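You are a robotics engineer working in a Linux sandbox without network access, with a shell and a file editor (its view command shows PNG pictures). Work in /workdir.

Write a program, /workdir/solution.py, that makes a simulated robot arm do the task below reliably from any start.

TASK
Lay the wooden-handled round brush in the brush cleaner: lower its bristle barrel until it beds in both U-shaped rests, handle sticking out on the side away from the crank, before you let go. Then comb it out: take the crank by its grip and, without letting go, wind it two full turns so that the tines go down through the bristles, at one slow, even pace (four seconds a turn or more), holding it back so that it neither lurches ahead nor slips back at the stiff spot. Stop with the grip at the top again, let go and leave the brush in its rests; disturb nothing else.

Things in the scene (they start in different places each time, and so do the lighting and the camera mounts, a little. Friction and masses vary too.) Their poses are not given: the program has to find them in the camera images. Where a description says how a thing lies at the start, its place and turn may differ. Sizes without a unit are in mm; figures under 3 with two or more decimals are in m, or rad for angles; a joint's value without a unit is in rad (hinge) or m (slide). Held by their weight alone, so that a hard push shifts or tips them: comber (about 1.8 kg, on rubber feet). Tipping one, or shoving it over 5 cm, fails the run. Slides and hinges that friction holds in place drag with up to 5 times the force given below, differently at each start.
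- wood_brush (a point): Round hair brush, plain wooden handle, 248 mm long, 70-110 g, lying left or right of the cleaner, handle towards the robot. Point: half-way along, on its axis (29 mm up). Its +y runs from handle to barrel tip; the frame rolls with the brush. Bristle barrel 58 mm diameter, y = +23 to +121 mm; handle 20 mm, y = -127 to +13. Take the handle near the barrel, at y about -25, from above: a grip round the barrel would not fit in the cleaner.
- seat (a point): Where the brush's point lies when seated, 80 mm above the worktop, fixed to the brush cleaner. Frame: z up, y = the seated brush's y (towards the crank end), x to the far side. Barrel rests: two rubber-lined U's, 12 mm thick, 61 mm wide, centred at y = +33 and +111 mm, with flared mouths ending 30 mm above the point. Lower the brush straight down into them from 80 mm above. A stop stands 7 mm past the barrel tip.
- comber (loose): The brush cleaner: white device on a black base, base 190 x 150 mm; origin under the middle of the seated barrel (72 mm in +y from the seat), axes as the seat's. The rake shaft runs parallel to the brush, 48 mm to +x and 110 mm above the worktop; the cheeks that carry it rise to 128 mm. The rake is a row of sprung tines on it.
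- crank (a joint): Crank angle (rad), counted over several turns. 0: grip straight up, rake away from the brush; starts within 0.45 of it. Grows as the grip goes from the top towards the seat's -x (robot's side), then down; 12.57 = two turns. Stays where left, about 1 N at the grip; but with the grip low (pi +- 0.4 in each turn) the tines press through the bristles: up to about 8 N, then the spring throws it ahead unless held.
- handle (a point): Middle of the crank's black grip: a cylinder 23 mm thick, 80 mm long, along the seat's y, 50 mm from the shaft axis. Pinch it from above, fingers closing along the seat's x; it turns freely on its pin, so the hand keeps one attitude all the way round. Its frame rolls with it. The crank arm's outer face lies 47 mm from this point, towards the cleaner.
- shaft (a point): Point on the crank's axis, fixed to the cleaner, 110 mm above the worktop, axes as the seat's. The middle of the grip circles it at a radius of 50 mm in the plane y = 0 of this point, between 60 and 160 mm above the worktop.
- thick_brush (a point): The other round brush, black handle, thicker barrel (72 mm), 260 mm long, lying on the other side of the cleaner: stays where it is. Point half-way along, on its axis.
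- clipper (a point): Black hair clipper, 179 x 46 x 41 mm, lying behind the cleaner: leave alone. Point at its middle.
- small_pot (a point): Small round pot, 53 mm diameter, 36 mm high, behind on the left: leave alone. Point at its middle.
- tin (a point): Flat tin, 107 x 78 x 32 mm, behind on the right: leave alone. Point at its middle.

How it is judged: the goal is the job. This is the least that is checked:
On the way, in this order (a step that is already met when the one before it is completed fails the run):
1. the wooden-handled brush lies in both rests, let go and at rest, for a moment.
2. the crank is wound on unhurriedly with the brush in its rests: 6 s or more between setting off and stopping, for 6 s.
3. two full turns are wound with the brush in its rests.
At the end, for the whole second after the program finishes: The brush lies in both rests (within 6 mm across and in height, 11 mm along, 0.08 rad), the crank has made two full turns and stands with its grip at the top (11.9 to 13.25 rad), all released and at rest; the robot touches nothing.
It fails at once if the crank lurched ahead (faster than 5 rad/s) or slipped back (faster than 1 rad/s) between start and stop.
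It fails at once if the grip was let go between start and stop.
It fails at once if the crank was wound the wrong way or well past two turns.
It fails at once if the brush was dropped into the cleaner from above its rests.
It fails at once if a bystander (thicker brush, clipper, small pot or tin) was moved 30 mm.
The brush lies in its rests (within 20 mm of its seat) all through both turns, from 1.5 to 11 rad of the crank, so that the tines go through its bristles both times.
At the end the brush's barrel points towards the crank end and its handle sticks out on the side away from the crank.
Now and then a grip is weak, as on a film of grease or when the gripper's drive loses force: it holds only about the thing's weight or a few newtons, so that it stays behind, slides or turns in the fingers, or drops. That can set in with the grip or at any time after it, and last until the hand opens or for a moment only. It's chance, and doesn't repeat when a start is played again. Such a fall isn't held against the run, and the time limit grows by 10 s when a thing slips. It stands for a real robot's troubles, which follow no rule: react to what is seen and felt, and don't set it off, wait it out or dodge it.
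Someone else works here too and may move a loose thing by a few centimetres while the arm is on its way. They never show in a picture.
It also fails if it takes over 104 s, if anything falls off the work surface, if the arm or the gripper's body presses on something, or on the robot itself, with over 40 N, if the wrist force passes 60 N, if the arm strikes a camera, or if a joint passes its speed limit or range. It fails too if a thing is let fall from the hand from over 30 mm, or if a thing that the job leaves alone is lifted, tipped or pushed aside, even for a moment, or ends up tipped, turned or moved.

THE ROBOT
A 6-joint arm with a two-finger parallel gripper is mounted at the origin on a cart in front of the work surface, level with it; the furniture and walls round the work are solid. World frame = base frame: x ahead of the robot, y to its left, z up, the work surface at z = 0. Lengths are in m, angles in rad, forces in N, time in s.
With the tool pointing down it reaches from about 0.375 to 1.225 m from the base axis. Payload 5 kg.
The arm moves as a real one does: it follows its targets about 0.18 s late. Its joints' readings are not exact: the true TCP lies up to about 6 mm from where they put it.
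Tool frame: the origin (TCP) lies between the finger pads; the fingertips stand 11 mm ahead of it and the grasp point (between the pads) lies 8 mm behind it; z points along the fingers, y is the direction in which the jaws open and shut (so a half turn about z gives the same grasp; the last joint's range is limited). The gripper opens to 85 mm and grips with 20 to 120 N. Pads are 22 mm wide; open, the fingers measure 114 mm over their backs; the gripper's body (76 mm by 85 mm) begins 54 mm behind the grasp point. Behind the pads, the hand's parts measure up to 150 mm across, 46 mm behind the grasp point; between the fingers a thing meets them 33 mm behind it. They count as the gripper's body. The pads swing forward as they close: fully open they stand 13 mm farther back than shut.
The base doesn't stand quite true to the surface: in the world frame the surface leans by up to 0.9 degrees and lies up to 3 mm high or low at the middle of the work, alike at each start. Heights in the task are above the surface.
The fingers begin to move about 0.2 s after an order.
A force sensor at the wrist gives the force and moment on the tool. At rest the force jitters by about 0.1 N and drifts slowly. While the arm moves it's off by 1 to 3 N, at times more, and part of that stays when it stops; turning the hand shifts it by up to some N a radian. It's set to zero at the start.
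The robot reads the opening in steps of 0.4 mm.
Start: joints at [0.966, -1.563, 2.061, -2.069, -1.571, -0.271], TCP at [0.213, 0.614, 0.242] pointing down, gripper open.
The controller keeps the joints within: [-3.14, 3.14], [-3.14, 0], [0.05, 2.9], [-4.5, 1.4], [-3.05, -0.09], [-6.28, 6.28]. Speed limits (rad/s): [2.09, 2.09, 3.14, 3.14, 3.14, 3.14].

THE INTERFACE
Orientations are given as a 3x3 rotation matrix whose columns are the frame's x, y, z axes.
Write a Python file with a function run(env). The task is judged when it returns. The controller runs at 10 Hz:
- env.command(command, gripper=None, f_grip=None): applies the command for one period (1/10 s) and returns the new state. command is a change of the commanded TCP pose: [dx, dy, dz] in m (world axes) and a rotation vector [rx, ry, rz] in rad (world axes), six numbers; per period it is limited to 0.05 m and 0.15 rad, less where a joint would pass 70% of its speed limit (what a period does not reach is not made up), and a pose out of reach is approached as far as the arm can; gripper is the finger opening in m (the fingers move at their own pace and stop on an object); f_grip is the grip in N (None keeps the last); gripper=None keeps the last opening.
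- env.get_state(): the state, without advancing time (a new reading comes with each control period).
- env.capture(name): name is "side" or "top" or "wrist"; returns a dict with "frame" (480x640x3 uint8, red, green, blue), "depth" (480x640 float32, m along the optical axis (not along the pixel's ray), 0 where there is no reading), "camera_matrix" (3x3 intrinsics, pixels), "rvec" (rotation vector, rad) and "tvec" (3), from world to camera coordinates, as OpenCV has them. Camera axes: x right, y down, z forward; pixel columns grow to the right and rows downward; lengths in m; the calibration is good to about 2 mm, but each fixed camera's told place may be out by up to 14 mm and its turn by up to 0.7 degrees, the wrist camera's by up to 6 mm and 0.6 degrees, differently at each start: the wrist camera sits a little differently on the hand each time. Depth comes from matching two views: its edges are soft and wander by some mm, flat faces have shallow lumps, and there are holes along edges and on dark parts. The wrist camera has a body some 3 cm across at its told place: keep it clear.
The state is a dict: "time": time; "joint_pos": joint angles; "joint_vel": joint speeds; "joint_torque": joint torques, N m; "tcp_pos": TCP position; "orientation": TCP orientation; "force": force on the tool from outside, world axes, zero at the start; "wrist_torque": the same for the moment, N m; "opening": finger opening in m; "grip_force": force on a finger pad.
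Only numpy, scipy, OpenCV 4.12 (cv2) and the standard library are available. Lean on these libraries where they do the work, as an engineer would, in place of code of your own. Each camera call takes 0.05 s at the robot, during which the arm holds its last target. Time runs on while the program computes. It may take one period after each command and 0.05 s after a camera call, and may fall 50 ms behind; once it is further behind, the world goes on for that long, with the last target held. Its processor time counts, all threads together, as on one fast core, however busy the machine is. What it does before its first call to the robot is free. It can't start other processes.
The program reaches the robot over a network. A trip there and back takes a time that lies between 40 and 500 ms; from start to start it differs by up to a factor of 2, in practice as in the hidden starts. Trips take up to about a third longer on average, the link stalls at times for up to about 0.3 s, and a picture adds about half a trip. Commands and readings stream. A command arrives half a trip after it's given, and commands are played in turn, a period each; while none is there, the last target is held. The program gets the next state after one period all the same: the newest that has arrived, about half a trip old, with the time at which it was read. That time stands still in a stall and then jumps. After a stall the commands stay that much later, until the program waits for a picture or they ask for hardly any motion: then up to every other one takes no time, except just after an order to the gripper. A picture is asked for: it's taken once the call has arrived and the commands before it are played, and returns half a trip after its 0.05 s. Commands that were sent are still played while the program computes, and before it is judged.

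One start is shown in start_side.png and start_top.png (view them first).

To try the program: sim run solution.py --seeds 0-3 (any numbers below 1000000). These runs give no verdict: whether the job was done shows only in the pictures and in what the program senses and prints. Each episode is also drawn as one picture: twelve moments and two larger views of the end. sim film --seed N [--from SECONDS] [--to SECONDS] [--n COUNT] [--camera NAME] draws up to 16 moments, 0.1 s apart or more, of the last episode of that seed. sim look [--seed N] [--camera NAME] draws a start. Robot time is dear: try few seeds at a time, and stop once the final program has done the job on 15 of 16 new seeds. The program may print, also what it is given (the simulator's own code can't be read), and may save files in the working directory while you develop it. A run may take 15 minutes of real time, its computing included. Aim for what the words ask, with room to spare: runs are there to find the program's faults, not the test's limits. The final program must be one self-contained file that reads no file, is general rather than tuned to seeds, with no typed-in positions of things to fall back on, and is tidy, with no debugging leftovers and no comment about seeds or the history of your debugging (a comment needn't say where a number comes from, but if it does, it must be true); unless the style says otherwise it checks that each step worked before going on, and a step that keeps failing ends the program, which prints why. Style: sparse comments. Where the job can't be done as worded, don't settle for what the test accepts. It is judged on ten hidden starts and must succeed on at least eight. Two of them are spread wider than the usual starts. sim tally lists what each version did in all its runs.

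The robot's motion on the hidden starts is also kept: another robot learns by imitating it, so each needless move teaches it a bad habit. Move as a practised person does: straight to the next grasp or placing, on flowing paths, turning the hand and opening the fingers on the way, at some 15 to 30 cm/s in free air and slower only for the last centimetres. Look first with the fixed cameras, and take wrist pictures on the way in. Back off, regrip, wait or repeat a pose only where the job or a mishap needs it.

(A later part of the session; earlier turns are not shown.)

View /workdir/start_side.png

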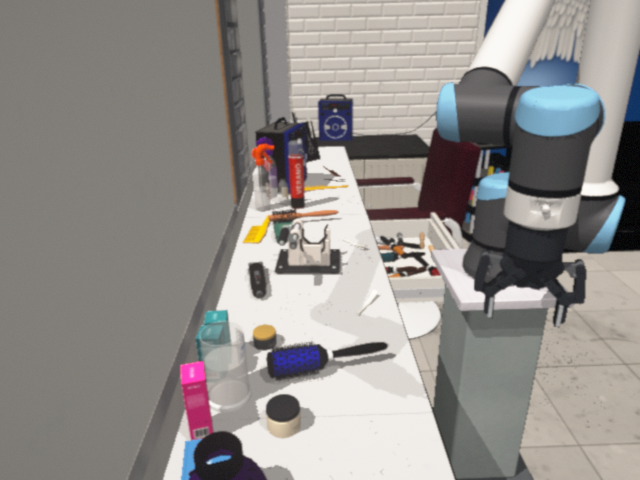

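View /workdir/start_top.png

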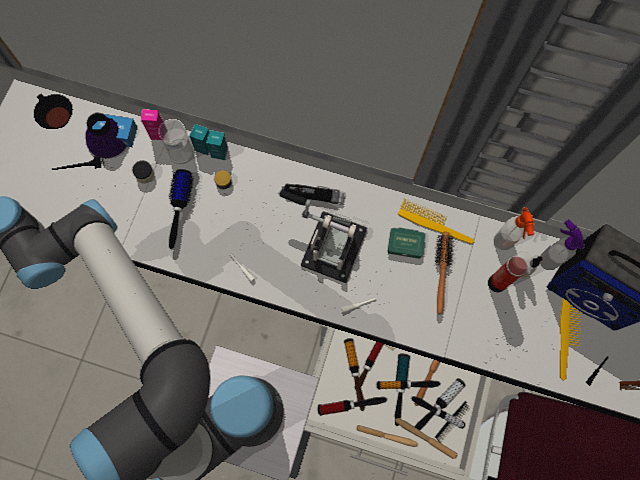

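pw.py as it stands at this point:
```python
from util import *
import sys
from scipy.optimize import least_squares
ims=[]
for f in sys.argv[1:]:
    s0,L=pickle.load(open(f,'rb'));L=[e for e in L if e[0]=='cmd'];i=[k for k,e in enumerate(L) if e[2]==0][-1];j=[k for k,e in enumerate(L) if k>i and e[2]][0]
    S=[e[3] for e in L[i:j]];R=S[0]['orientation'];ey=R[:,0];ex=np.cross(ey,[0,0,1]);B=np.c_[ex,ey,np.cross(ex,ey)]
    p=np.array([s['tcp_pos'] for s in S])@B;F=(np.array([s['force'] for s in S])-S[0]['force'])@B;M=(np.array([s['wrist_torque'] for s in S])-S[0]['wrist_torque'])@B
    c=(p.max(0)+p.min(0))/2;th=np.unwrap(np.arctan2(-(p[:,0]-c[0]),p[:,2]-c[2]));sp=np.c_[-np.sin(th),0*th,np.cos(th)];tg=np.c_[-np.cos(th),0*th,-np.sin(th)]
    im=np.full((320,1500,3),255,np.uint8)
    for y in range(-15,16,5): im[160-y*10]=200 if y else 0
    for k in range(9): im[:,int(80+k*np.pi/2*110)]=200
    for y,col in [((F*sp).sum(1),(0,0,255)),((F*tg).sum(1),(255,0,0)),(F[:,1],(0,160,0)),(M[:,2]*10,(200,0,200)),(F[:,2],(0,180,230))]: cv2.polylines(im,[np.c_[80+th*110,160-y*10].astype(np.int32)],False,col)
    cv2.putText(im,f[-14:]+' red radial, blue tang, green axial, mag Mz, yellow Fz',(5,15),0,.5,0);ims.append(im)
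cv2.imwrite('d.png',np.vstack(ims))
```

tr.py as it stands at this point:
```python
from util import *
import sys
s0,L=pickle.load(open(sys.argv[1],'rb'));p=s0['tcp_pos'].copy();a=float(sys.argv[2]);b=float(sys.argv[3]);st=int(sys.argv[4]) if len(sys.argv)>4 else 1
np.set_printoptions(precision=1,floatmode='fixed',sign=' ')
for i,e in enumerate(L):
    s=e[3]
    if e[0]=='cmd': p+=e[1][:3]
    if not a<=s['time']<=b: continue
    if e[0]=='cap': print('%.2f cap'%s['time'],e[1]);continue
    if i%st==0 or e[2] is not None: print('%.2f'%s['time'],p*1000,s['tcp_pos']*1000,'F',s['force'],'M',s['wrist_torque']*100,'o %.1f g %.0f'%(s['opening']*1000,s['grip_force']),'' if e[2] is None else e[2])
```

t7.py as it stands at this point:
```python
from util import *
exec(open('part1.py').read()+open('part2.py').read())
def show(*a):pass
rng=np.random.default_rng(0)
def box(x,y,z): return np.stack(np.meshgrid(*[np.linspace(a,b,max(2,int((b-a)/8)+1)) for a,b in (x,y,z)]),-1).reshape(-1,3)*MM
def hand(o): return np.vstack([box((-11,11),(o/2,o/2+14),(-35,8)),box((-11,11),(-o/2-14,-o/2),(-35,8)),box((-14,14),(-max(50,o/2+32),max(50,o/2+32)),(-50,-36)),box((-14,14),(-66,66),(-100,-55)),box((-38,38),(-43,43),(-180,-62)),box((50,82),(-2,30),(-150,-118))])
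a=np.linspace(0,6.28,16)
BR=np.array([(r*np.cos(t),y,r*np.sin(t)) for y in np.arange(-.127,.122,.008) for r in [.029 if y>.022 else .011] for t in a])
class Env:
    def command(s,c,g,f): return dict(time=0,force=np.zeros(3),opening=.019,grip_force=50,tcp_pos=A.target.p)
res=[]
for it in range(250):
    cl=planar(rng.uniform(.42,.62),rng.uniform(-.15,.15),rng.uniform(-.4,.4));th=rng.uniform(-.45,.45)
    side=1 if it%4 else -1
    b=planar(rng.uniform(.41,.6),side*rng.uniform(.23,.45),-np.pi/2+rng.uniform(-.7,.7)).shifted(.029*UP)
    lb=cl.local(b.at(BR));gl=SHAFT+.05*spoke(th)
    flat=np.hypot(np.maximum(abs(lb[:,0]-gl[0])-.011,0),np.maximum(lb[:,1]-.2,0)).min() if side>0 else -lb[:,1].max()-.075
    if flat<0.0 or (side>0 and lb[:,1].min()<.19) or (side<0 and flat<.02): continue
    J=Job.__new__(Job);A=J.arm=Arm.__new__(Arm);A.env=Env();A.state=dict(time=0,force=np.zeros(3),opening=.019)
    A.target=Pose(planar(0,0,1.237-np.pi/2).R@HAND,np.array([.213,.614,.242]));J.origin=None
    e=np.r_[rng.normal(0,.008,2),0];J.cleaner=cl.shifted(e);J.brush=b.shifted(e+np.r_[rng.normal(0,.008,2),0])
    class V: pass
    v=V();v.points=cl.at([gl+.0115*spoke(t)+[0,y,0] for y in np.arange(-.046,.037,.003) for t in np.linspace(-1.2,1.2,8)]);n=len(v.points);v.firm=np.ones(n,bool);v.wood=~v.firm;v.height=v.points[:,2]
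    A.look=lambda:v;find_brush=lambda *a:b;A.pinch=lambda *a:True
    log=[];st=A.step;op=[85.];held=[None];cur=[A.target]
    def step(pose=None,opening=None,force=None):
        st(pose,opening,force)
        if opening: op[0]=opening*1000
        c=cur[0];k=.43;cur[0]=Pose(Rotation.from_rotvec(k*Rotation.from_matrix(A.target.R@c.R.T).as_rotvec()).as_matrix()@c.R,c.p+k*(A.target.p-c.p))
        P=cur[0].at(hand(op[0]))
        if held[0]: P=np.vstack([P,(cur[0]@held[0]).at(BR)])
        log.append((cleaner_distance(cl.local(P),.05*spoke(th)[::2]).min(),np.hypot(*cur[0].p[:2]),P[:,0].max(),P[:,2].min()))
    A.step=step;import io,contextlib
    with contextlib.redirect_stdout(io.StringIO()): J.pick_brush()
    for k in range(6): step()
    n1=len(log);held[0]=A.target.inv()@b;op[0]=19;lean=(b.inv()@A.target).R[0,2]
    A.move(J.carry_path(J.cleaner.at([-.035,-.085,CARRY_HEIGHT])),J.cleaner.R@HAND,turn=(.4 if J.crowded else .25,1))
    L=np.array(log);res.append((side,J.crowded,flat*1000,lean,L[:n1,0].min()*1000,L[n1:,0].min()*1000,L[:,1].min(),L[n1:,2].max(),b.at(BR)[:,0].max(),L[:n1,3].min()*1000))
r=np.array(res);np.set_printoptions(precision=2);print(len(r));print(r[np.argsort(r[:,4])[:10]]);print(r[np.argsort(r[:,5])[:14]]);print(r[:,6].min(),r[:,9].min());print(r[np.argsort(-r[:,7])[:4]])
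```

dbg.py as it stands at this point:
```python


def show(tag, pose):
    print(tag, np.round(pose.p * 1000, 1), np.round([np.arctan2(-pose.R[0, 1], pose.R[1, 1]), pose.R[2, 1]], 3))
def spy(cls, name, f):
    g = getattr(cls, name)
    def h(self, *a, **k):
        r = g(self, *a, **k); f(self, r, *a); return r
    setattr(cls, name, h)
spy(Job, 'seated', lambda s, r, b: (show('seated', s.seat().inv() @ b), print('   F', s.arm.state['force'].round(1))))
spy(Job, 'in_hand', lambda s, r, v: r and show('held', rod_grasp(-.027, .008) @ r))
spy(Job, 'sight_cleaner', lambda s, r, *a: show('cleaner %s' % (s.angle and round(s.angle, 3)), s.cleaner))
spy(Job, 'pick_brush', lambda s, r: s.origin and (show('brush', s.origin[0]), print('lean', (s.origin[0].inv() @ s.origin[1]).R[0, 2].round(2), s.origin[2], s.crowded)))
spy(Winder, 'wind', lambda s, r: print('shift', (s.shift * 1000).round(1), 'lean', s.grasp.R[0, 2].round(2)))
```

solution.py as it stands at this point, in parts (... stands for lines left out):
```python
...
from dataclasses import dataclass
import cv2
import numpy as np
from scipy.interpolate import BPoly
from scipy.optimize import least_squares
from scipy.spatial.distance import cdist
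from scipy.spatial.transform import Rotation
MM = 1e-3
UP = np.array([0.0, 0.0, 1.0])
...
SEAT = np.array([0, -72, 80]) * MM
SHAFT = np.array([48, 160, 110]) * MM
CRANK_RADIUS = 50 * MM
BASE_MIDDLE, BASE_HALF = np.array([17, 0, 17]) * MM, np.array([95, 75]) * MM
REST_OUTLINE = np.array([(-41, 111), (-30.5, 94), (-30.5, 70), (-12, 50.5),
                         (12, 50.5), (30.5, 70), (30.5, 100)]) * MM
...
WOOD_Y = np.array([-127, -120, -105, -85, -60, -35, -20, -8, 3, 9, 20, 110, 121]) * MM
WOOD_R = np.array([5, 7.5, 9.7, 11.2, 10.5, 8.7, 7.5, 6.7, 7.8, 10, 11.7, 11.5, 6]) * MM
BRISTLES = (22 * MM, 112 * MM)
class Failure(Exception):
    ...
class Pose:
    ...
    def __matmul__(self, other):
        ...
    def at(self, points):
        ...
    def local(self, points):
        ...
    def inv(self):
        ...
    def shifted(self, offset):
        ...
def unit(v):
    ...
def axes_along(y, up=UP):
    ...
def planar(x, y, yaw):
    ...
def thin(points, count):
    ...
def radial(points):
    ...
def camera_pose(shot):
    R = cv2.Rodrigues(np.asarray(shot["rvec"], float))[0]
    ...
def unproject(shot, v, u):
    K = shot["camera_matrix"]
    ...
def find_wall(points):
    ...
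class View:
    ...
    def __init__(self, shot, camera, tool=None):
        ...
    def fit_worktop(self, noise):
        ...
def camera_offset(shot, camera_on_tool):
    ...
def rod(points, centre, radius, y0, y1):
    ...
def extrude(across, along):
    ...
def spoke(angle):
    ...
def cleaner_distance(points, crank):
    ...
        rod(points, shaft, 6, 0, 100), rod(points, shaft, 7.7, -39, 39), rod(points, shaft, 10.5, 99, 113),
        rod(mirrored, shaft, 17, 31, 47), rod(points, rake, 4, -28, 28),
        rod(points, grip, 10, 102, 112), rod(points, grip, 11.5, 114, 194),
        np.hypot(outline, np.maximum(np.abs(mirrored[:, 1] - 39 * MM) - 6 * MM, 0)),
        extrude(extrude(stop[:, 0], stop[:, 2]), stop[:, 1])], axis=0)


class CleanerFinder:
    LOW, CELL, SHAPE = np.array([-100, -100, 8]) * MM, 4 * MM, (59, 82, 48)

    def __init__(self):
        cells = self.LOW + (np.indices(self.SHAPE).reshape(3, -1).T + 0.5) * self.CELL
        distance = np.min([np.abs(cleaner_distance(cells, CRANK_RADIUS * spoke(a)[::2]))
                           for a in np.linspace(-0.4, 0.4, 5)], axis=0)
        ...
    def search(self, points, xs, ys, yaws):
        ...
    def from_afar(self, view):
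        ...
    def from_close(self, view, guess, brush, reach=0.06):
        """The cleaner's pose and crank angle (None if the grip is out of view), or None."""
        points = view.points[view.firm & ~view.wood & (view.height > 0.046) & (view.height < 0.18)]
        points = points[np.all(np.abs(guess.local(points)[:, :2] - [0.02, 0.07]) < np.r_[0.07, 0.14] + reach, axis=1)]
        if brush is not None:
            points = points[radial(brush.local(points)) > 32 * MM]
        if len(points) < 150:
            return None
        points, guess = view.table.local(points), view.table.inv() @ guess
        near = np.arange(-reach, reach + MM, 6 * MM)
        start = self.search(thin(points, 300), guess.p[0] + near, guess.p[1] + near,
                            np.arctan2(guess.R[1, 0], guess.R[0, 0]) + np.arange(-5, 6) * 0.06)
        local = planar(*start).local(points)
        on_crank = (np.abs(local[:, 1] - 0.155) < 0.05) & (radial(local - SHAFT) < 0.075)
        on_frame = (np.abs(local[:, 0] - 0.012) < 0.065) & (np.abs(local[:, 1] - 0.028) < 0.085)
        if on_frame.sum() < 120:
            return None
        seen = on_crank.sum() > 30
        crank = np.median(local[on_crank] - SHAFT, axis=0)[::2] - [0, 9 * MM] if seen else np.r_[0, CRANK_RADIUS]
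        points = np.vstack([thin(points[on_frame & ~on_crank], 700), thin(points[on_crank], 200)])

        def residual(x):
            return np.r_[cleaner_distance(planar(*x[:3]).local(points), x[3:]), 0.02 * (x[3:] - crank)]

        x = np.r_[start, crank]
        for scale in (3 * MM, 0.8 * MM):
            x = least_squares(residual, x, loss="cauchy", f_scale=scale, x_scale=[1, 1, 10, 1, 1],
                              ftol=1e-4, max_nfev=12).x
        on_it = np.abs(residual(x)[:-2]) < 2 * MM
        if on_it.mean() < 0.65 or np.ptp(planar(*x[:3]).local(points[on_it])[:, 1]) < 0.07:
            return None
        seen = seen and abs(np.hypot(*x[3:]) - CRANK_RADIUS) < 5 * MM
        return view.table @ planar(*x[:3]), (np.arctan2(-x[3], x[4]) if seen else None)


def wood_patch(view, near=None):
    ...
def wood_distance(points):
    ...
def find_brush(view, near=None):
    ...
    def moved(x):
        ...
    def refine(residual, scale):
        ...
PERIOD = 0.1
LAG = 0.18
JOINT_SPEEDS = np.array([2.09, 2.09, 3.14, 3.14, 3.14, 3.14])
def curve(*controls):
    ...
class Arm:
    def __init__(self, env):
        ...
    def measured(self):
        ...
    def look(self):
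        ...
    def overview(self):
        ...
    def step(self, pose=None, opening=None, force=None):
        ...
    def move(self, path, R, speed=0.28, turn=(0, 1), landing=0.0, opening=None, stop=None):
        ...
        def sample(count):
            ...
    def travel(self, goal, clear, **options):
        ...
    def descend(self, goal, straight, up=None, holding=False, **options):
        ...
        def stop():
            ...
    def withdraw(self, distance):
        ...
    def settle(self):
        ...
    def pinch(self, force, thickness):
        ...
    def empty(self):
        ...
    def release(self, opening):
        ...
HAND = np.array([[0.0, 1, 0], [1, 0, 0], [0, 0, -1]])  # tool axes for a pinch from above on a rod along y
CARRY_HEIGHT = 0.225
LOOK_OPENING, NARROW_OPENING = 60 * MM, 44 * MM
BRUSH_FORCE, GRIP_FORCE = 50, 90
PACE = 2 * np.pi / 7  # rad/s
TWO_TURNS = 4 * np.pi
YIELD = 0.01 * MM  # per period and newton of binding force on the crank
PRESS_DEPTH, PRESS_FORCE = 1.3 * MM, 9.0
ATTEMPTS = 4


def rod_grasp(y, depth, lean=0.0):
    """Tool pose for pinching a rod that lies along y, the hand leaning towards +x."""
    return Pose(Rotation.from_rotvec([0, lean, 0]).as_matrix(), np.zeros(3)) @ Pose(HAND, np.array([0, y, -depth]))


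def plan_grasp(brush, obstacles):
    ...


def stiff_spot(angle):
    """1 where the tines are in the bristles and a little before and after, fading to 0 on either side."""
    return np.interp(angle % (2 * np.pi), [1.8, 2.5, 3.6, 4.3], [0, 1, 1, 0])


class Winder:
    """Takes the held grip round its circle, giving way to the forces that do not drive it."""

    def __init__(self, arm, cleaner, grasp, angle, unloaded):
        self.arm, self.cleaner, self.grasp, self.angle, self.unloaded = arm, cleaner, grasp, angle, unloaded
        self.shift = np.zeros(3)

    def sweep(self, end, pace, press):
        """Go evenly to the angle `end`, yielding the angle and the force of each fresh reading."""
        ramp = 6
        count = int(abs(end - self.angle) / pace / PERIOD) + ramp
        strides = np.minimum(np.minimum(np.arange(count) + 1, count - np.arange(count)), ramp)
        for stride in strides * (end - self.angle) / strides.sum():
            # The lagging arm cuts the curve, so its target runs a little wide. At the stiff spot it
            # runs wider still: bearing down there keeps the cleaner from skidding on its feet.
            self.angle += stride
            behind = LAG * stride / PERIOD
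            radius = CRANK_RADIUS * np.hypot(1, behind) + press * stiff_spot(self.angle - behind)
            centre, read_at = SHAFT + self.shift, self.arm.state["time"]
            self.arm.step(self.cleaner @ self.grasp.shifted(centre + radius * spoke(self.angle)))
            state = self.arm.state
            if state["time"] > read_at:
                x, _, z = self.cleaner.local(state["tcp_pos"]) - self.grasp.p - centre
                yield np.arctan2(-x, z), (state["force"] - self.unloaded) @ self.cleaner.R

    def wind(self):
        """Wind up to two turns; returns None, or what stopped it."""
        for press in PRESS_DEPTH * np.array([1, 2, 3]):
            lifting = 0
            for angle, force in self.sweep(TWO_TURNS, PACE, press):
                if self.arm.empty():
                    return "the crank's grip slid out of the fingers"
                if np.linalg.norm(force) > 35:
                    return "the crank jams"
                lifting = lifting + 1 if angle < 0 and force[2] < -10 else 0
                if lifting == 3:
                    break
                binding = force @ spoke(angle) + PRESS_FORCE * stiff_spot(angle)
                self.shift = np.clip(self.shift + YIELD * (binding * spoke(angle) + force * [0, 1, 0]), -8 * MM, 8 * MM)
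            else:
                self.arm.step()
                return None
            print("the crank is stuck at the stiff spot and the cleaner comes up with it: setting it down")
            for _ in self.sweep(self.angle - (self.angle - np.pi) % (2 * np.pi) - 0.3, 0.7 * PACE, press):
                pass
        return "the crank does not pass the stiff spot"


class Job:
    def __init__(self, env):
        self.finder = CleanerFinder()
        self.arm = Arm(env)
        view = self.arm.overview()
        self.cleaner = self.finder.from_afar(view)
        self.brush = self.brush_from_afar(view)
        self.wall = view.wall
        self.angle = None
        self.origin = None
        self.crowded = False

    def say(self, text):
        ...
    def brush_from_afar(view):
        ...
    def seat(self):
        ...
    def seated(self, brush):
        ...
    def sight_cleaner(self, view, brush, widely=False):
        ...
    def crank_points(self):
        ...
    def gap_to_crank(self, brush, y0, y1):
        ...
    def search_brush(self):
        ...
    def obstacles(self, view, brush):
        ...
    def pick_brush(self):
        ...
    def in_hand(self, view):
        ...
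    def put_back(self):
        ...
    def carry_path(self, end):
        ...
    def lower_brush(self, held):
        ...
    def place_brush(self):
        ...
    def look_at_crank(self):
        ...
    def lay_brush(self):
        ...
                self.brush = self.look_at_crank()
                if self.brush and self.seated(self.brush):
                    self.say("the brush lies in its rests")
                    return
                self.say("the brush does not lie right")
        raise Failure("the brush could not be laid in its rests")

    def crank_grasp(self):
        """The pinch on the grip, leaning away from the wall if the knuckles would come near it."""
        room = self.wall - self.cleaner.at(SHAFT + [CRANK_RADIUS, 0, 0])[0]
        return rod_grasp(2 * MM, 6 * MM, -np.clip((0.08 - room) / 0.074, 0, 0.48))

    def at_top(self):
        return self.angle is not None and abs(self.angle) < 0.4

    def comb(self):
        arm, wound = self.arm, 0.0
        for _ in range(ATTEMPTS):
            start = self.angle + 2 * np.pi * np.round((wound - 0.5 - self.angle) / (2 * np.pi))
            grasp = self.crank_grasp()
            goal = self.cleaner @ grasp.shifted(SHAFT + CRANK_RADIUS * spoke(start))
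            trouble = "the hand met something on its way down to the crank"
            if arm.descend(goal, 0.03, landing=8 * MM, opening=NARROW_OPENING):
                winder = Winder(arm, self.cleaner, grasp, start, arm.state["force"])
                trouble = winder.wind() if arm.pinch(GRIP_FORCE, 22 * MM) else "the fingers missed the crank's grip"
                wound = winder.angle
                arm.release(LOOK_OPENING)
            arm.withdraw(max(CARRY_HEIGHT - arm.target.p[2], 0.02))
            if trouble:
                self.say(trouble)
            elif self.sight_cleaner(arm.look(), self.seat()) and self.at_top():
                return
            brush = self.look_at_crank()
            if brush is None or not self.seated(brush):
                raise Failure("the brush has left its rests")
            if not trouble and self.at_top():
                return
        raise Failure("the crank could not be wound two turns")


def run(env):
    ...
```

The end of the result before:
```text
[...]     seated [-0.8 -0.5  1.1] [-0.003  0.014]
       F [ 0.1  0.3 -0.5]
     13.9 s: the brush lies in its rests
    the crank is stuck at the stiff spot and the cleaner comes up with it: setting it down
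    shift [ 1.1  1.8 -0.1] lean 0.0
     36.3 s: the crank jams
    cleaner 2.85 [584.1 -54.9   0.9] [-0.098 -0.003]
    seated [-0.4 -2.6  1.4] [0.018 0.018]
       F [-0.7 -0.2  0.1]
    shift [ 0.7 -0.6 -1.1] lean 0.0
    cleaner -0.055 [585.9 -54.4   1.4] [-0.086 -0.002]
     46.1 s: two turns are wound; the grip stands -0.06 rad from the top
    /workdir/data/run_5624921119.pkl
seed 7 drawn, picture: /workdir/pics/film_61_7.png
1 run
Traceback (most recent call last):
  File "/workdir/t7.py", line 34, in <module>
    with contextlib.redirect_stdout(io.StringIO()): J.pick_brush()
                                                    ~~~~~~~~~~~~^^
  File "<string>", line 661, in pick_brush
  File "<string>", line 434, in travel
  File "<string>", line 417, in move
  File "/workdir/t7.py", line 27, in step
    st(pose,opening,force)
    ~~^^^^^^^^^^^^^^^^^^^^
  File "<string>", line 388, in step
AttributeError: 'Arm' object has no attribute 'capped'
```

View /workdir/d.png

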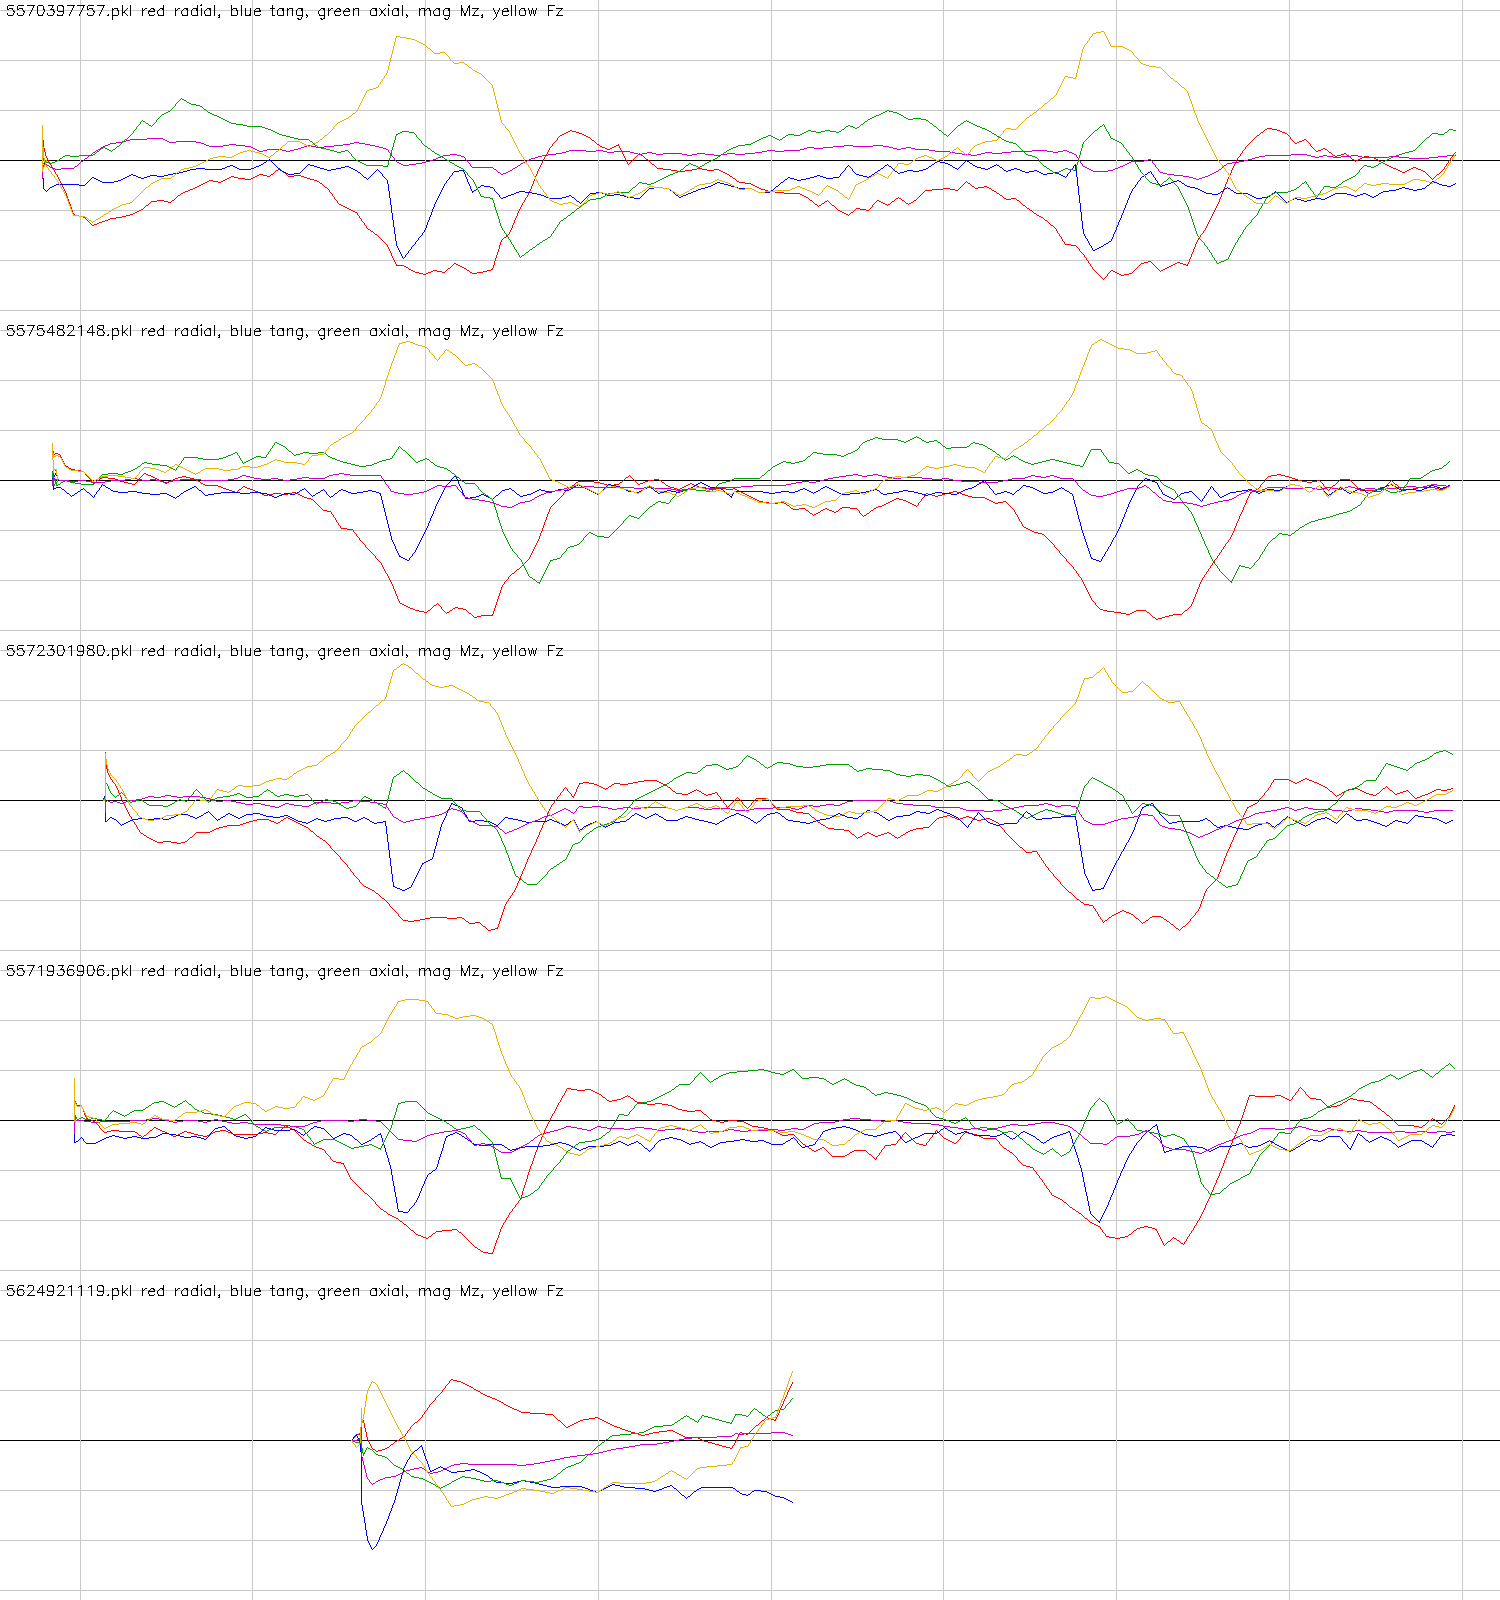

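```bash
cd /workdir; python3 - <<'E'
s=open('part2.py').read()
def rep(a,b,new):
    global s
    i=s.index(a);j=s.index(b,i);s=s[:i]+new+s[j:]
rep('''            print("the crank is stuck''','''        return "the crank does not pass''','''            print("the crank is stuck at the stiff spot and the cleaner comes up with it: setting it down")
            self.set_down()
''')
s=s.replace('''        return "the crank does not pass the stiff spot"
''','''        return "the crank does not pass the stiff spot"

    def set_down(self):
        """Go back until the lifted cleaner stands again, dragged along by a chord of the circle."""
        bottom = self.angle - (self.angle - np.pi) % (2 * np.pi)
        for _ in self.sweep(bottom + STUCK_SHORT, 0.7 * PACE, 0):
            pass
        self.angle = bottom - STUCK_SHORT
        self.cleaner = self.cleaner.shifted(2 * CRANK_RADIUS * np.sin(STUCK_SHORT) * self.cleaner.R[:, 0])
''').replace("np.array([1, 2, 3])","np.array([1, 1.7, 2.4])").replace("ATTEMPTS = 4\n","STUCK_SHORT = 0.22  # rad before the bottom, where the tines resist most\nATTEMPTS = 4\n")
rep("    def at_top","    def comb",'''    def finished(self, view):
        """Whether the view shows the grip at the top, and what it shows of the brush in the rests."""
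        points = self.cleaner.local(view.points[view.firm])
        crank, seen = locate_crank(points)
        self.angle = np.arctan2(-crank[0], crank[1])
        wood = points[view.wood[view.firm] & (points[:, 2] > 0.02)] - SEAT
        return seen and abs(self.angle) < 0.3 and (len(wood) < 30 or np.median(radial(wood)) < 20 * MM)

''')
s=s.replace("elif self.sight_cleaner(arm.look(), self.seat()) and self.at_top():","elif self.finished(arm.look()):").replace("if not trouble and self.at_top():","if not trouble and abs(self.angle) < 0.4:")
open('part2.py','w').write(s)
s=open('part1.py').read()
s=s.replace('''class CleanerFinder:''','''def on_crank(points):
    return (np.abs(points[:, 1] - 0.155) < 0.05) & (radial(points - SHAFT) < 0.075) & (points[:, 2] > 0.046)


def locate_crank(points):
    """Roughly the grip's (x, z) from the shaft, from points in the cleaner's frame, and whether it shows."""
    grip = points[on_crank(points)] - SHAFT
    if len(grip) < 30:
        return np.r_[0, CRANK_RADIUS], False
    return np.median(grip, axis=0)[::2] - [0, 9 * MM], True


class CleanerFinder:''')
rep("        on_crank = (np.abs","        def residual(x):\n            return np.r_[cleaner",'''        on_frame = (np.abs(local[:, 0] - 0.012) < 0.065) & (np.abs(local[:, 1] - 0.028) < 0.085) & ~on_crank(local)
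        if on_frame.sum() < 120:
            return None
        crank, seen = locate_crank(local)
        points = np.vstack([thin(points[on_frame], 700), thin(points[on_crank(local)], 200)])

''')
open('part1.py','w').write(s)
E
sed -i 's/A.env=Env();/A.env=Env();A.capped=False;/; s/grip_force=50,/grip_force=50,joint_vel=np.zeros(6),/; s/turn=(.4 if/turn=(.35 if/' t7.py; OMP_NUM_THREADS=1 python3 t7.py | cut -c1-80| sed -n '1,5p;12,17p;26p'
cat part1.py part2.py > solution.py; cat solution.py dbg.py wrap.py > dev.py
(cat solution.py; echo "PRESS_FORCE = 0.0"; echo "_sw = Winder.sweep
def sweep(s, end, pace, press):
    s.n = getattr(s, 'n', 0) + 1
    if s.n == 1: return _sw(s, end, pace, -1.5 * MM)
    global PRESS_FORCE; PRESS_FORCE = 9.0
    return _sw(s, end, pace, press)
Winder.sweep = sweep"; cat dbg.py wrap.py) > stall.py; sim run stall.py --seeds 7 | tee out2.txt;  python3 pw.py $(grep -oh 'data/run.*' out2.txt); python3 tr.py data/run_4793564103.pkl 7 11 2 | cut -c1-6,55-;  python3 tr.py data/run_5330188761.pkl 5 9 2 | cut -c1-6,55-
```

View /workdir/d.png

```text
206
[[ 1.    1.   27.08  0.37 20.51 20.52  0.47  0.68  0.68  5.28]
 [ 1.    1.   43.18  0.   21.87 21.96  0.4   0.67  0.67 13.18]
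 [ 1.    1.   43.13  0.25 21.97 21.97  0.49  0.71  0.71  7.68]
 [ 1.    1.   23.11  0.   23.83 23.83  0.43  0.7   0.7  13.18]
[[ 1.    1.   27.08  0.37 20.51 20.52  0.47  0.68  0.68  5.28]
 [ 1.    1.   43.18  0.   21.87 21.96  0.4   0.67  0.67 13.18]
 [ 1.    1.   43.13  0.25 21.97 21.97  0.49  0.71  0.71  7.68]
 [ 1.    1.   23.11  0.   23.83 23.83  0.43  0.7   0.7  13.18]
 [ 1.    1.   69.58  0.   24.99 25.01  0.45  0.57  0.56 13.18]
 [ 1.    1.   38.7   0.25 27.13 27.13  0.45  0.63  0.63  7.68]
0.36647138374394667 5.284743718733741
seed 7: stopped at 40.16 s: the force at the wrist passed 60 N (40.16 s, 1.07 s of it while the program computed)
  peaks (forces smoothed over 0.04 s; joint_speed as a share of its limit): {'wrist_N': 61.11, 'joint_speed': 0.49}
  printed:
    brush [472.9 243.8  30. ] [-1.649  0.015]
    lean -0.0 0.1 True
    held [-0.1  1.5 -0.7] [ 0.005 -0.011]
    cleaner None [571.  -52.    0.6] [-0.14  -0.005]
    held [-0.2  1.  -0.2] [0.009 0.009]
    seated [-0.1 -1.6  0.4] [0.004 0.02 ]
       F [-3.2 -2.2  3.2]
    cleaner -0.192 [573.2 -52.1   1.1] [-0.131 -0.003]
    seated [-1.3 -0.6  1.2] [-0.011  0.009]
       F [-0.1  0.2 -0.9]
     13.9 s: the brush lies in its rests
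    the crank is stuck at the stiff spot and the cleaner comes up with it: setting it down
    the crank is stuck at the stiff spot and the cleaner comes up with it: setting it down
    shift [0.8 1.4 1.1] lean 0.0
     32.0 s: the crank jams
    cleaner None [646.4 -61.9   2.8] [-0.072 -0.004]
    cleaner 2.604 [647.2 -63.7   2.2] [-0.066 -0.004]
    seated [-0.8  0.7  1.1] [-0.004  0.008]
       F [0.5 0.4 0. ]
    shift [-0.3 -0.6 -0.2] lean 0.46
seed 7 drawn, picture: /workdir/pics/film_62_7.png
1 run
7.05 [ 2.1 -1.5  0.5] M [ -7.9 -10.7 -11.0] o 18.7 g 51 
7.25 [ 2.5 -1.8  1.0] M [ -8.0 -17.7  -6.6] o 18.3 g 49 
7.45 [ 2.1 -2.0 -1.4] M [ -5.1  -2.0 -10.0] o 18.3 g 49 
7.64 [ 2.5 -1.8 -1.8] M [-7.0 -4.4 -9.3] o 18.3 g 49 
7.84 [ 1.9 -2.4 -1.9] M [-9.0 -4.9 -9.1] o 18.3 g 49 
8.05 [ 4.0 -1.2 -1.6] M [-7.2 -5.3 -8.3] o 18.3 g 49 
8.25 [ 3.0 -0.2 -1.1] M [-8.2 -4.6 -9.7] o 18.3 g 49 
8.44 [ 2.5 -1.4 -1.2] M [-9.8 -4.8 -9.7] o 18.3 g 49 
8.65 [ 3.4 -0.7 -1.3] M [-10.5  -5.2  -8.1] o 18.3 g 49 
8.84 [ 2.7 -0.3 -0.7] M [-9.7 -3.2 -4.8] o 18.3 g 49 
9.05 [ 1.2 -1.1  0.1] M [-6.4 -0.1 -2.5] o 18.3 g 49 
9.25 [ 1.0 -0.6 -0.4] M [-3.9 -3.0 -3.0] o 18.3 g 52 
9.45 [ 0.4  0.8 -1.2] M [-5.7 -0.7 -0.3] o 18.3 g 52 
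9.65 [ 1.6 -0.6  0.0] M [-3.4  1.9  0.8] o 18.3 g 52 
9.84 [-0.3 -0.4 -0.4] M [-7.1  1.2  3.2] o 18.3 g 52 
10.05 [-0.4  0.0  0.0] M [-5.2  1.2  1.5] o 18.3 g 52 
10.28 
10.38 [-0.2 -0.3 -1.1] M [-12.1   1.0   1.6] o 18.3 g 52 
10.58 [ 0.1 -0.5 -1.3] M [-11.9  -0.3   1.3] o 18.3 g 52 
10.78 [ 0.9  0.7 -1.5] M [-4.0  0.8 -0.5] o 18.3 g 52 
10.97 [ 0.2  1.1  0.0] M [-3.1  0.8  0.9] o 18.3 g 52 
5.08 [-0.5 -1.4  1.1] M [-3.7  5.3 -0.4] o 59.9 g 0 
5.28 [-0.4 -2.6  0.7] M [-6.2  3.7 -4.0] o 59.9 g 0 
5.47 [-0.1 -1.1 -0.0] M [-5.1  3.2 -0.7] o 59.9 g 0 
5.67 [-0.2 -2.5 -1.0] M [-3.7  2.6 -2.6] o 59.9 g 0 
5.88 [-0.4 -1.6  0.4] M [-5.5  2.8 -0.4] o 59.9 g 0 
5.97 [-0.8 -2.4 -0.0] M [-2.2  1.9 -2.4] o 59.9 g 0 0.0
6.08 [-0.5 -1.9 -0.3] M [-3.9  4.5 -0.8] o 59.9 g 0 
6.28 [-0.4 -1.6  0.2] M [-2.9  2.3 -2.2] o 52.9 g 0 
6.47 [-0.5 -1.8  0.4] M [-3.5  4.1 -1.2] o 23.0 g 0 
6.67 [-1.0 -1.9  2.0] M [-6.6 17.7 -2.0] o 18.3 g 49 
6.87 [-0.4 -1.7 -0.5] M [-4.9  1.3  0.6] o 19.1 g 20 
7.08 [-0.5 -1.8 -1.0] M [-5.7 -1.2 -2.0] o 19.8 g 7 
7.28 [ 0.6 -1.4 -0.3] M [-2.5  8.5 -2.3] o 18.3 g 49 
7.47 [-0.4 -1.6 -1.9] M [-3.9  9.2 -1.9] o 18.3 g 49 
7.67 [ 0.3 -0.0 -2.3] M [ 5.3 10.8 -2.4] o 18.3 g 49 
7.88 [-0.2 -0.1  1.0] M [11.5 12.0 -3.2] o 18.3 g 49 
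8.07 [-1.6 -0.4  0.8] M [-0.1 10.6 -0.6] o 18.3 g 49 
8.27 [ 0.8 -2.0 -0.2] M [-4.3  8.9 -2.0] o 18.3 g 49 
8.47 [-1.4 -0.1 -1.2] M [-4.0  9.7  0.3] o 18.3 g 49 
8.67 [1 -0.8 -0.3] M [-7.1  5.9 -1.0] o 18.3 g 49 
8.88 [2.0 -0.1] M [-10.5   5.8   0.4] o 18.3 g 49 
Traceback (most recent call last):
  File "/workdir/pw.py", line 15, in <module>
    cv2.imwrite('d.png',np.vstack(ims))
                        ~~~~~~~~~^^^^^
ValueError: need at least one array to concatenate
```

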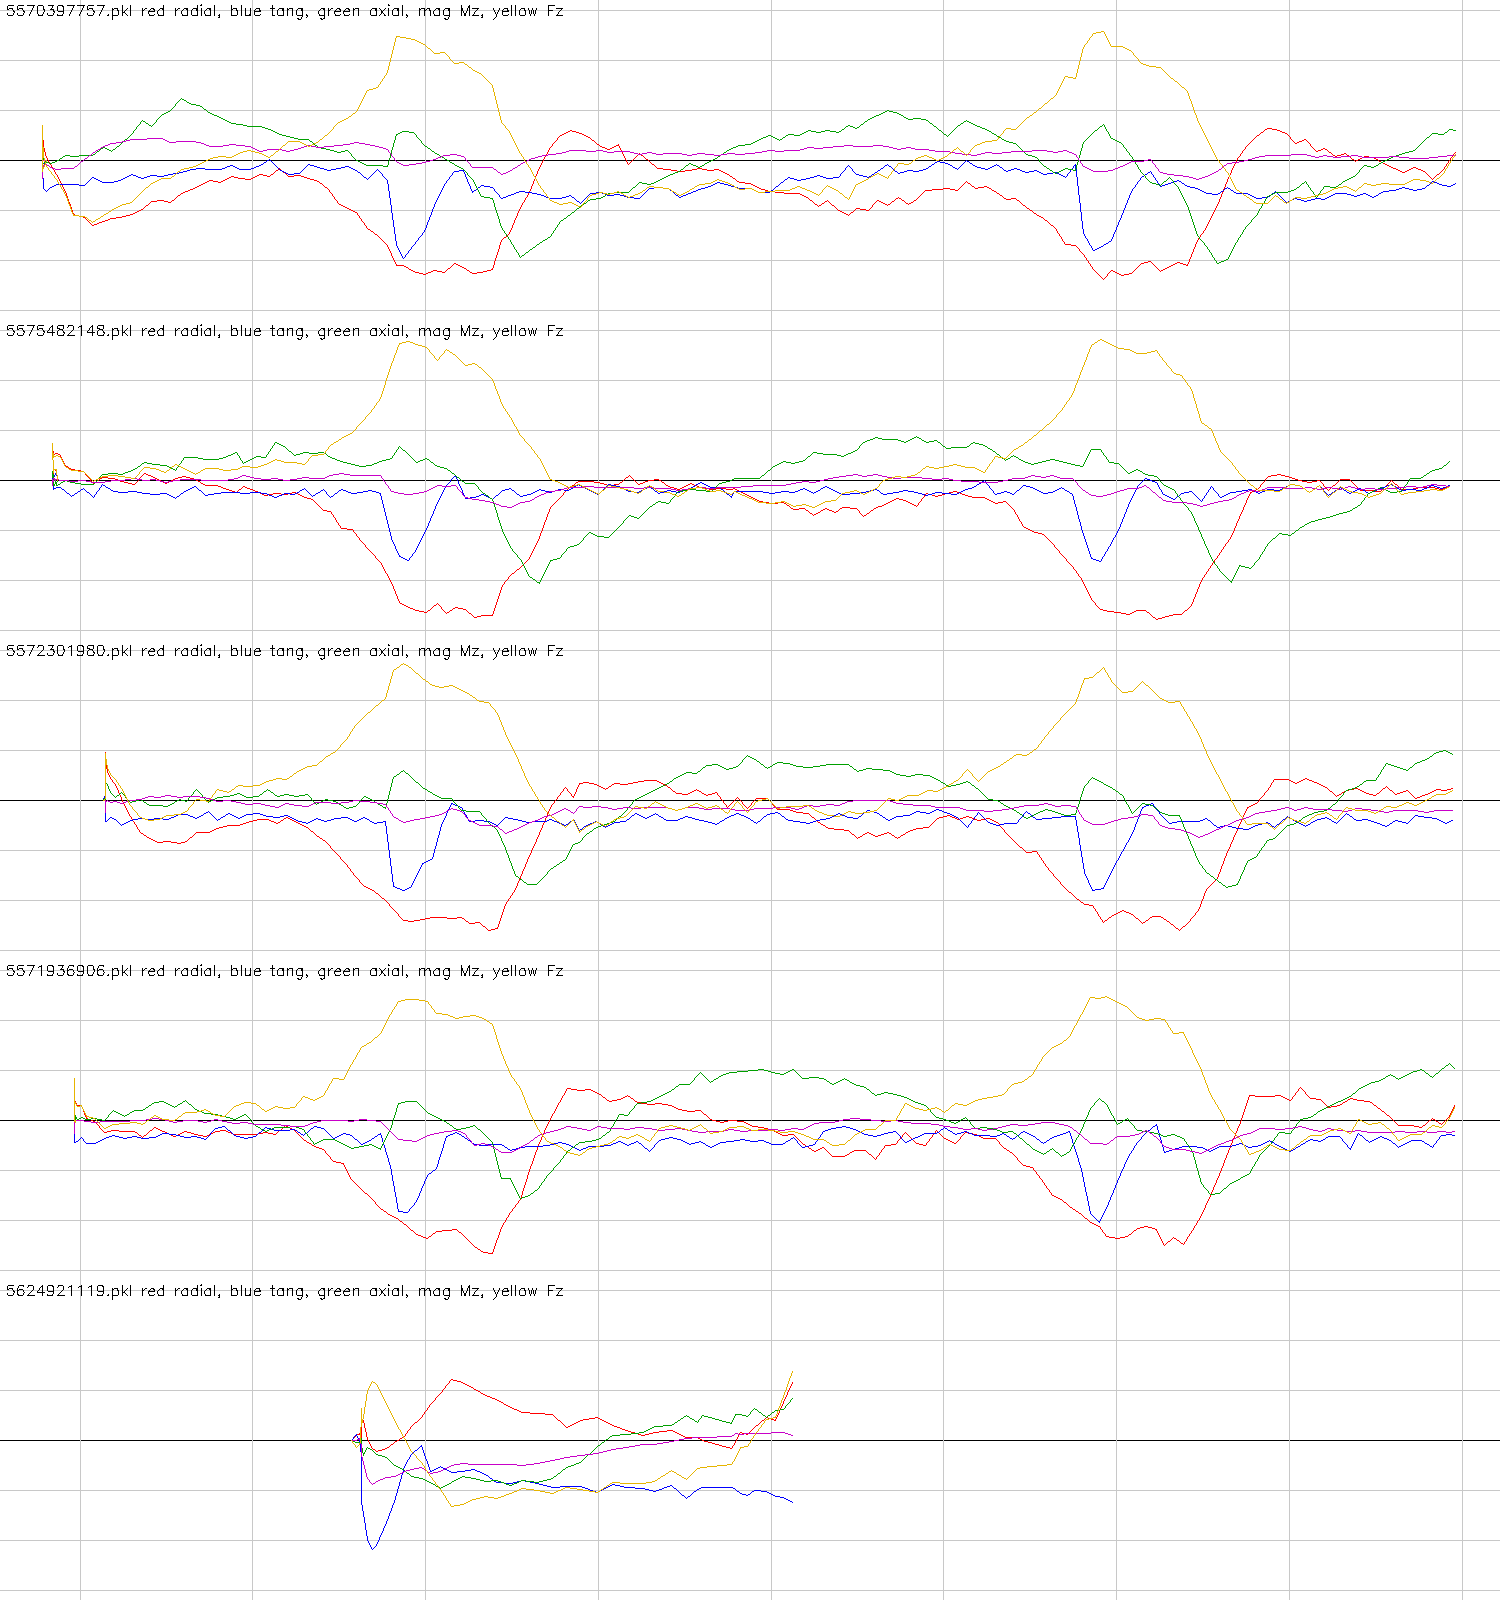

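```bash
cd /workdir; python3 - <<'E'
s=open('part2.py').read()
def rep(a,b,new):
    global s
    i=s.index(a);j=s.index(b,i);s=s[:i]+new+s[j:]
s=s.replace("STUCK_SHORT = 0.22  # rad before the bottom, where the tines resist most\n","")
rep("class Winder","class Job",'''class Winder:
    """Takes the held grip round its circle, giving way to the forces that do not drive it."""

    def __init__(self, arm, cleaner, angle, wall):
        self.arm, self.cleaner, self.angle = arm, cleaner, angle
        self.shift = np.zeros(3)
        # Near the wall the hand leans away from it; if even the fingers would touch, it draws the cleaner back.
        room = wall - cleaner.at(SHAFT + [CRANK_RADIUS, 0, 0])[0]
        if room < 0.02:
            raise Failure("the wall leaves no room for the fingers round the crank")
        self.grasp = rod_grasp(2 * MM, 6 * MM, -np.clip((0.08 - room) / 0.074, 0, 0.48))
        self.farthest = CRANK_RADIUS + room - 0.032

    def pose(self, radius=CRANK_RADIUS):
        return self.cleaner @ self.grasp.shifted(SHAFT + self.shift + radius * spoke(self.angle))

    def sweep(self, end, pace):
        """Go evenly to the angle `end`, yielding each fresh reading."""
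        ramp = 6
        count = int(abs(end - self.angle) / pace / PERIOD) + ramp
        strides = np.minimum(np.minimum(np.arange(count) + 1, count - np.arange(count)), ramp)
        for stride in strides * (end - self.angle) / strides.sum():
            # The lagging arm cuts the curve, so its target runs a little wide. At the stiff spot it
            # runs wider still: bearing down there keeps the cleaner from skidding on its feet.
            self.angle += stride
            behind = LAG * stride / PERIOD
            radius = CRANK_RADIUS * np.hypot(1, behind) + PRESS_DEPTH * stiff_spot(self.angle - behind)
            self.shift[0] = min(self.shift[0], self.farthest - radius * spoke(self.angle)[0])
            read_at = self.arm.state["time"]
            self.arm.step(self.pose(radius))
            if self.arm.state["time"] > read_at:
                yield self.arm.state

    def wind(self, unloaded):
        """Wind up to two turns; False if the grip slides out of the fingers."""
        lifting = 0
        for state in self.sweep(TWO_TURNS, PACE):
            x, _, z = self.cleaner.local(state["tcp_pos"]) - self.grasp.p - SHAFT - self.shift
            angle, force = np.arctan2(-x, z), (state["force"] - unloaded) @ self.cleaner.R
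            if self.arm.empty():
                return False
            if np.linalg.norm(force) > 35:
                raise Failure("the crank jams")
            lifting = lifting + 1 if angle < 0 and force[2] < -11 else 0
            if lifting == 4:
                list(self.sweep(self.angle - (self.angle - np.pi) % (2 * np.pi) + 0.55, 0.7 * PACE))
                raise Failure("the crank is stuck at the stiff spot and the cleaner came up with it")
            binding = force @ spoke(angle) + PRESS_FORCE * stiff_spot(angle)
            self.shift = np.clip(self.shift + YIELD * (binding * spoke(angle) + force * [0, 1, 0]), -15 * MM, 15 * MM)
        self.arm.step()
        return True


''')
rep("    def crank_grasp","    def finished","")
rep("    def comb","def run",'''    def wind_crank(self, winder):
        arm = self.arm
        if not arm.descend(winder.pose(), 0.03, landing=8 * MM, opening=NARROW_OPENING):
            self.say("the hand met something on its way down to the crank")
            return False
        unloaded = arm.state["force"]
        try:
            if arm.pinch(GRIP_FORCE, 22 * MM) and winder.wind(unloaded):
                return True
            self.say("the crank's grip is not in the fingers")
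            return False
        finally:
            arm.release(LOOK_OPENING)

    def comb(self):
        arm, reached = self.arm, 0.0
        for _ in range(ATTEMPTS):
            start = self.angle + 2 * np.pi * np.round((reached - 0.5 - self.angle) / (2 * np.pi))
            winder = Winder(arm, self.cleaner, start, self.wall)
            wound = self.wind_crank(winder)
            reached = winder.angle
            arm.withdraw(max(CARRY_HEIGHT - arm.target.p[2], 0.02))
            if wound and self.finished(arm.look()):
                return
            brush = self.look_at_crank()
            if brush is None or not self.seated(brush):
                raise Failure("the brush has left its rests")
            if wound and abs(self.angle) < 0.4:
                return
        raise Failure("the crank could not be wound two turns")


''')
open('part2.py','w').write(s)
E
sed -i "s/spy(Winder, 'wind', lambda s, r:/spy(Winder, 'wind', lambda s, r, u:/" dbg.py
cat >> dbg.py <<'E'
spy(Job, 'finished', lambda s, r, v: print('final', r, s.finder.from_close(v, s.cleaner, s.seat()) and (s.cleaner.local(s.finder.from_close(v, s.cleaner, s.seat())[0].at(SHAFT)) - SHAFT).round(4) * 1000))
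E
cat part1.py part2.py > solution.py; cat solution.py dbg.py wrap.py > dev.py
(cat solution.py; echo "_i = Winder.__init__
Winder.__init__ = lambda s, a, c, g, w: _i(s, a, c, g, c.at(SHAFT + [CRANK_RADIUS, 0, 0])[0] + 0.024)"; cat dbg.py wrap.py) > wall.py; sim run wall.py --seeds 7 | tee out2.txt; sim run dev.py --seeds 13,14,18,26 | tee out.txt; rm d.png; python3 pw.py $(grep -oh 'data/run.*' out2.txt out.txt)
```

View /workdir/d.png

```text
seed 7: ran (34.03 s, 0.99 s of it while the program computed)
  peaks (forces smoothed over 0.04 s; joint_speed as a share of its limit): {'wrist_N': 16.21, 'joint_speed': 0.49}
  printed:
    brush [473.1 243.8  29.5] [-1.648  0.016]
    lean 0.0 0.1 True
    held [-0.1  1.1 -0.8] [ 0.006 -0.01 ]
    cleaner None [ 5.71e+02 -5.24e+01  1.00e-01] [-0.133 -0.004]
    held [-0.3  1.3 -0.2] [0.006 0.014]
    seated [-0.1 -1.   0.5] [-0.     0.024]
       F [-3.5 -2.8  4.1]
    cleaner -0.191 [573.1 -52.2   0.7] [-0.132 -0.003]
    seated [-1.1 -0.9  1.1] [-0.008  0.011]
       F [ 0.1  0.3 -0.5]
     13.9 s: the brush lies in its rests
    shift [-8.   1.  -0.3] lean 0.46
    final True [-9.6  1.8  1.5]
     32.5 s: two turns are wound; the grip stands +0.22 rad from the top
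    /workdir/data/run_5814846841.pkl
seed 7 drawn, picture: /workdir/pics/film_63_7.png
1 run
seed 13: ran (35.13 s, 1.01 s of it while the program computed)
  peaks (forces smoothed over 0.04 s; joint_speed as a share of its limit): {'wrist_N': 12.75, 'joint_speed': 0.31}; upsets: ['brush_wood was moved 32 mm at 4.5 s']
  printed:
    brush [ 583.  -263.5   30.8] [-0.781  0.023]
    lean -0.0 0.1 False
    held [-0.3 -3.3 -0.6] [ 0.006 -0.014]
    cleaner None [439.5 125.4   0.6] [-0.125  0.009]
    held [-0.3 -3.   0.1] [0.01  0.011]
    seated [-0.  -0.9  0.4] [0.004 0.025]
       F [-4.1 -3.6  5.3]
    cleaner -0.385 [441.  126.9  -0.6] [-0.119  0.011]
    seated [-0.8  1.2  1.1] [-0.002  0.011]
       F [ 0.4  0.1 -0.3]
     14.8 s: the brush lies in its rests
    shift [0.1 0.6 0.6] lean 0.0
    final True [ 1.2  1.2 -0.8]
     33.7 s: two turns are wound; the grip stands -0.04 rad from the top
    /workdir/data/run_5856295527.pkl
seed 14: ran (7.3 s, 0.73 s of it while the program computed)
  peaks (forces smoothed over 0.04 s; joint_speed as a share of its limit): {'wrist_N': 0.88, 'joint_speed': 0.25}
  printed:
      3.6 s: the brush is not where it was
    Stopped: the wooden brush is not to be seen
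    /workdir/data/run_5834674718.pkl
seed 18: ran (33.12 s, 0.96 s of it while the program computed)
  peaks (forces smoothed over 0.04 s; joint_speed as a share of its limit): {'wrist_N': 13.45, 'joint_speed': 0.52}; upsets: ['brush_wood was moved 35 mm at 2.9 s']
  printed:
    brush [455.7 278.1  30.5] [-1.918  0.018]
    lean 0.0 0.1 True
    held [ 0.1  1.1 -1.5] [ 0.001 -0.007]
    cleaner None [542.6  49.6   2. ] [-0.23   0.005]
    held [ 0.   1.2 -1.5] [-0.004 -0.007]
    seated [-0.2 -0.9 -0.2] [-0.005  0.   ]
       F [ 0.2 -0.4 -0.6]
    held [ 0.1  0.7 -1.2] [0.002 0.004]
    seated [-0.1 -1.4 -1. ] [0.    0.011]
       F [-1.8 -1.7  2.1]
    cleaner 0.434 [543.5  51.3   1.6] [-0.234  0.007]
    seated [0.2 0.1 0.7] [0.001 0.007]
       F [0.6 0.5 0.3]
     13.9 s: the brush lies in its rests
    shift [-0.5  0.2 -0.1] lean 0.0
    final True [ 0.9  1.  -0.2]
     31.6 s: two turns are wound; the grip stands -0.00 rad from the top
    /workdir/data/run_5855503632.pkl
seed 26: ran (34.16 s, 1.03 s of it while the program computed)
  peaks (forces smoothed over 0.04 s; joint_speed as a share of its limit): {'wrist_N': 16.63, 'joint_speed': 0.54}
  printed:
    brush [495.9 269.9  30.6] [-1.542  0.019]
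    lean 0.12 0.2 True
    held [-0.  -1.6 -2.5] [-0.006 -0.01 ]
    cleaner None [443.1 -11.5  -1. ] [ 0.124 -0.008]
    held [ 0.  -1.4 -2.4] [-0.011 -0.005]
    seated [ 0.  -0.8 -0.2] [-0.006  0.005]
       F [ 0.3  0.3 -0.3]
    held [ 0.1 -1.9 -2.1] [-0.007  0.007]
    seated [ 0.2 -1.5 -0.8] [-0.002  0.017]
       F [-0.2 -1.   2.8]
    cleaner 0.276 [ 4.44e+02 -1.00e+01 -1.00e-01] [ 0.124 -0.006]
    seated [-0.8 -0.5  0.9] [-0.009  0.011]
       F [ 0.6  0.4 -0.2]
     15.0 s: the brush lies in its rests
    shift [ 0.6 -0.   0.4] lean 0.0
    final True [1.5 0.9 0.8]
     32.7 s: two turns are wound; the grip stands -0.02 rad from the top
    /workdir/data/run_5857270779.pkl
seed 13 drawn, picture: /workdir/pics/film_67_13.png
seed 14 drawn, picture: /workdir/pics/film_67_14.png
seed 18 drawn, picture: /workdir/pics/film_67_18.png
seed 26 drawn, picture: /workdir/pics/film_67_26.png
4 run
Traceback (most recent call last):
  File "/workdir/pw.py", line 6, in <module>
    s0,L=pickle.load(open(f,'rb'));L=[e for e in L if e[0]=='cmd'];i=[k for k,e in enumerate(L) if e[2]==0][-1];j=[k for k,e in enumerate(L) if k>i and e[2]][0]
                                                                     ~~~~~~~~~~~~~~~~~~~~~~~~~~~~~~~~~~~~~~^^^^
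IndexError: list index out of range
```

```text
The path /workdir/d.png does not exist. Please provide a valid path.
```

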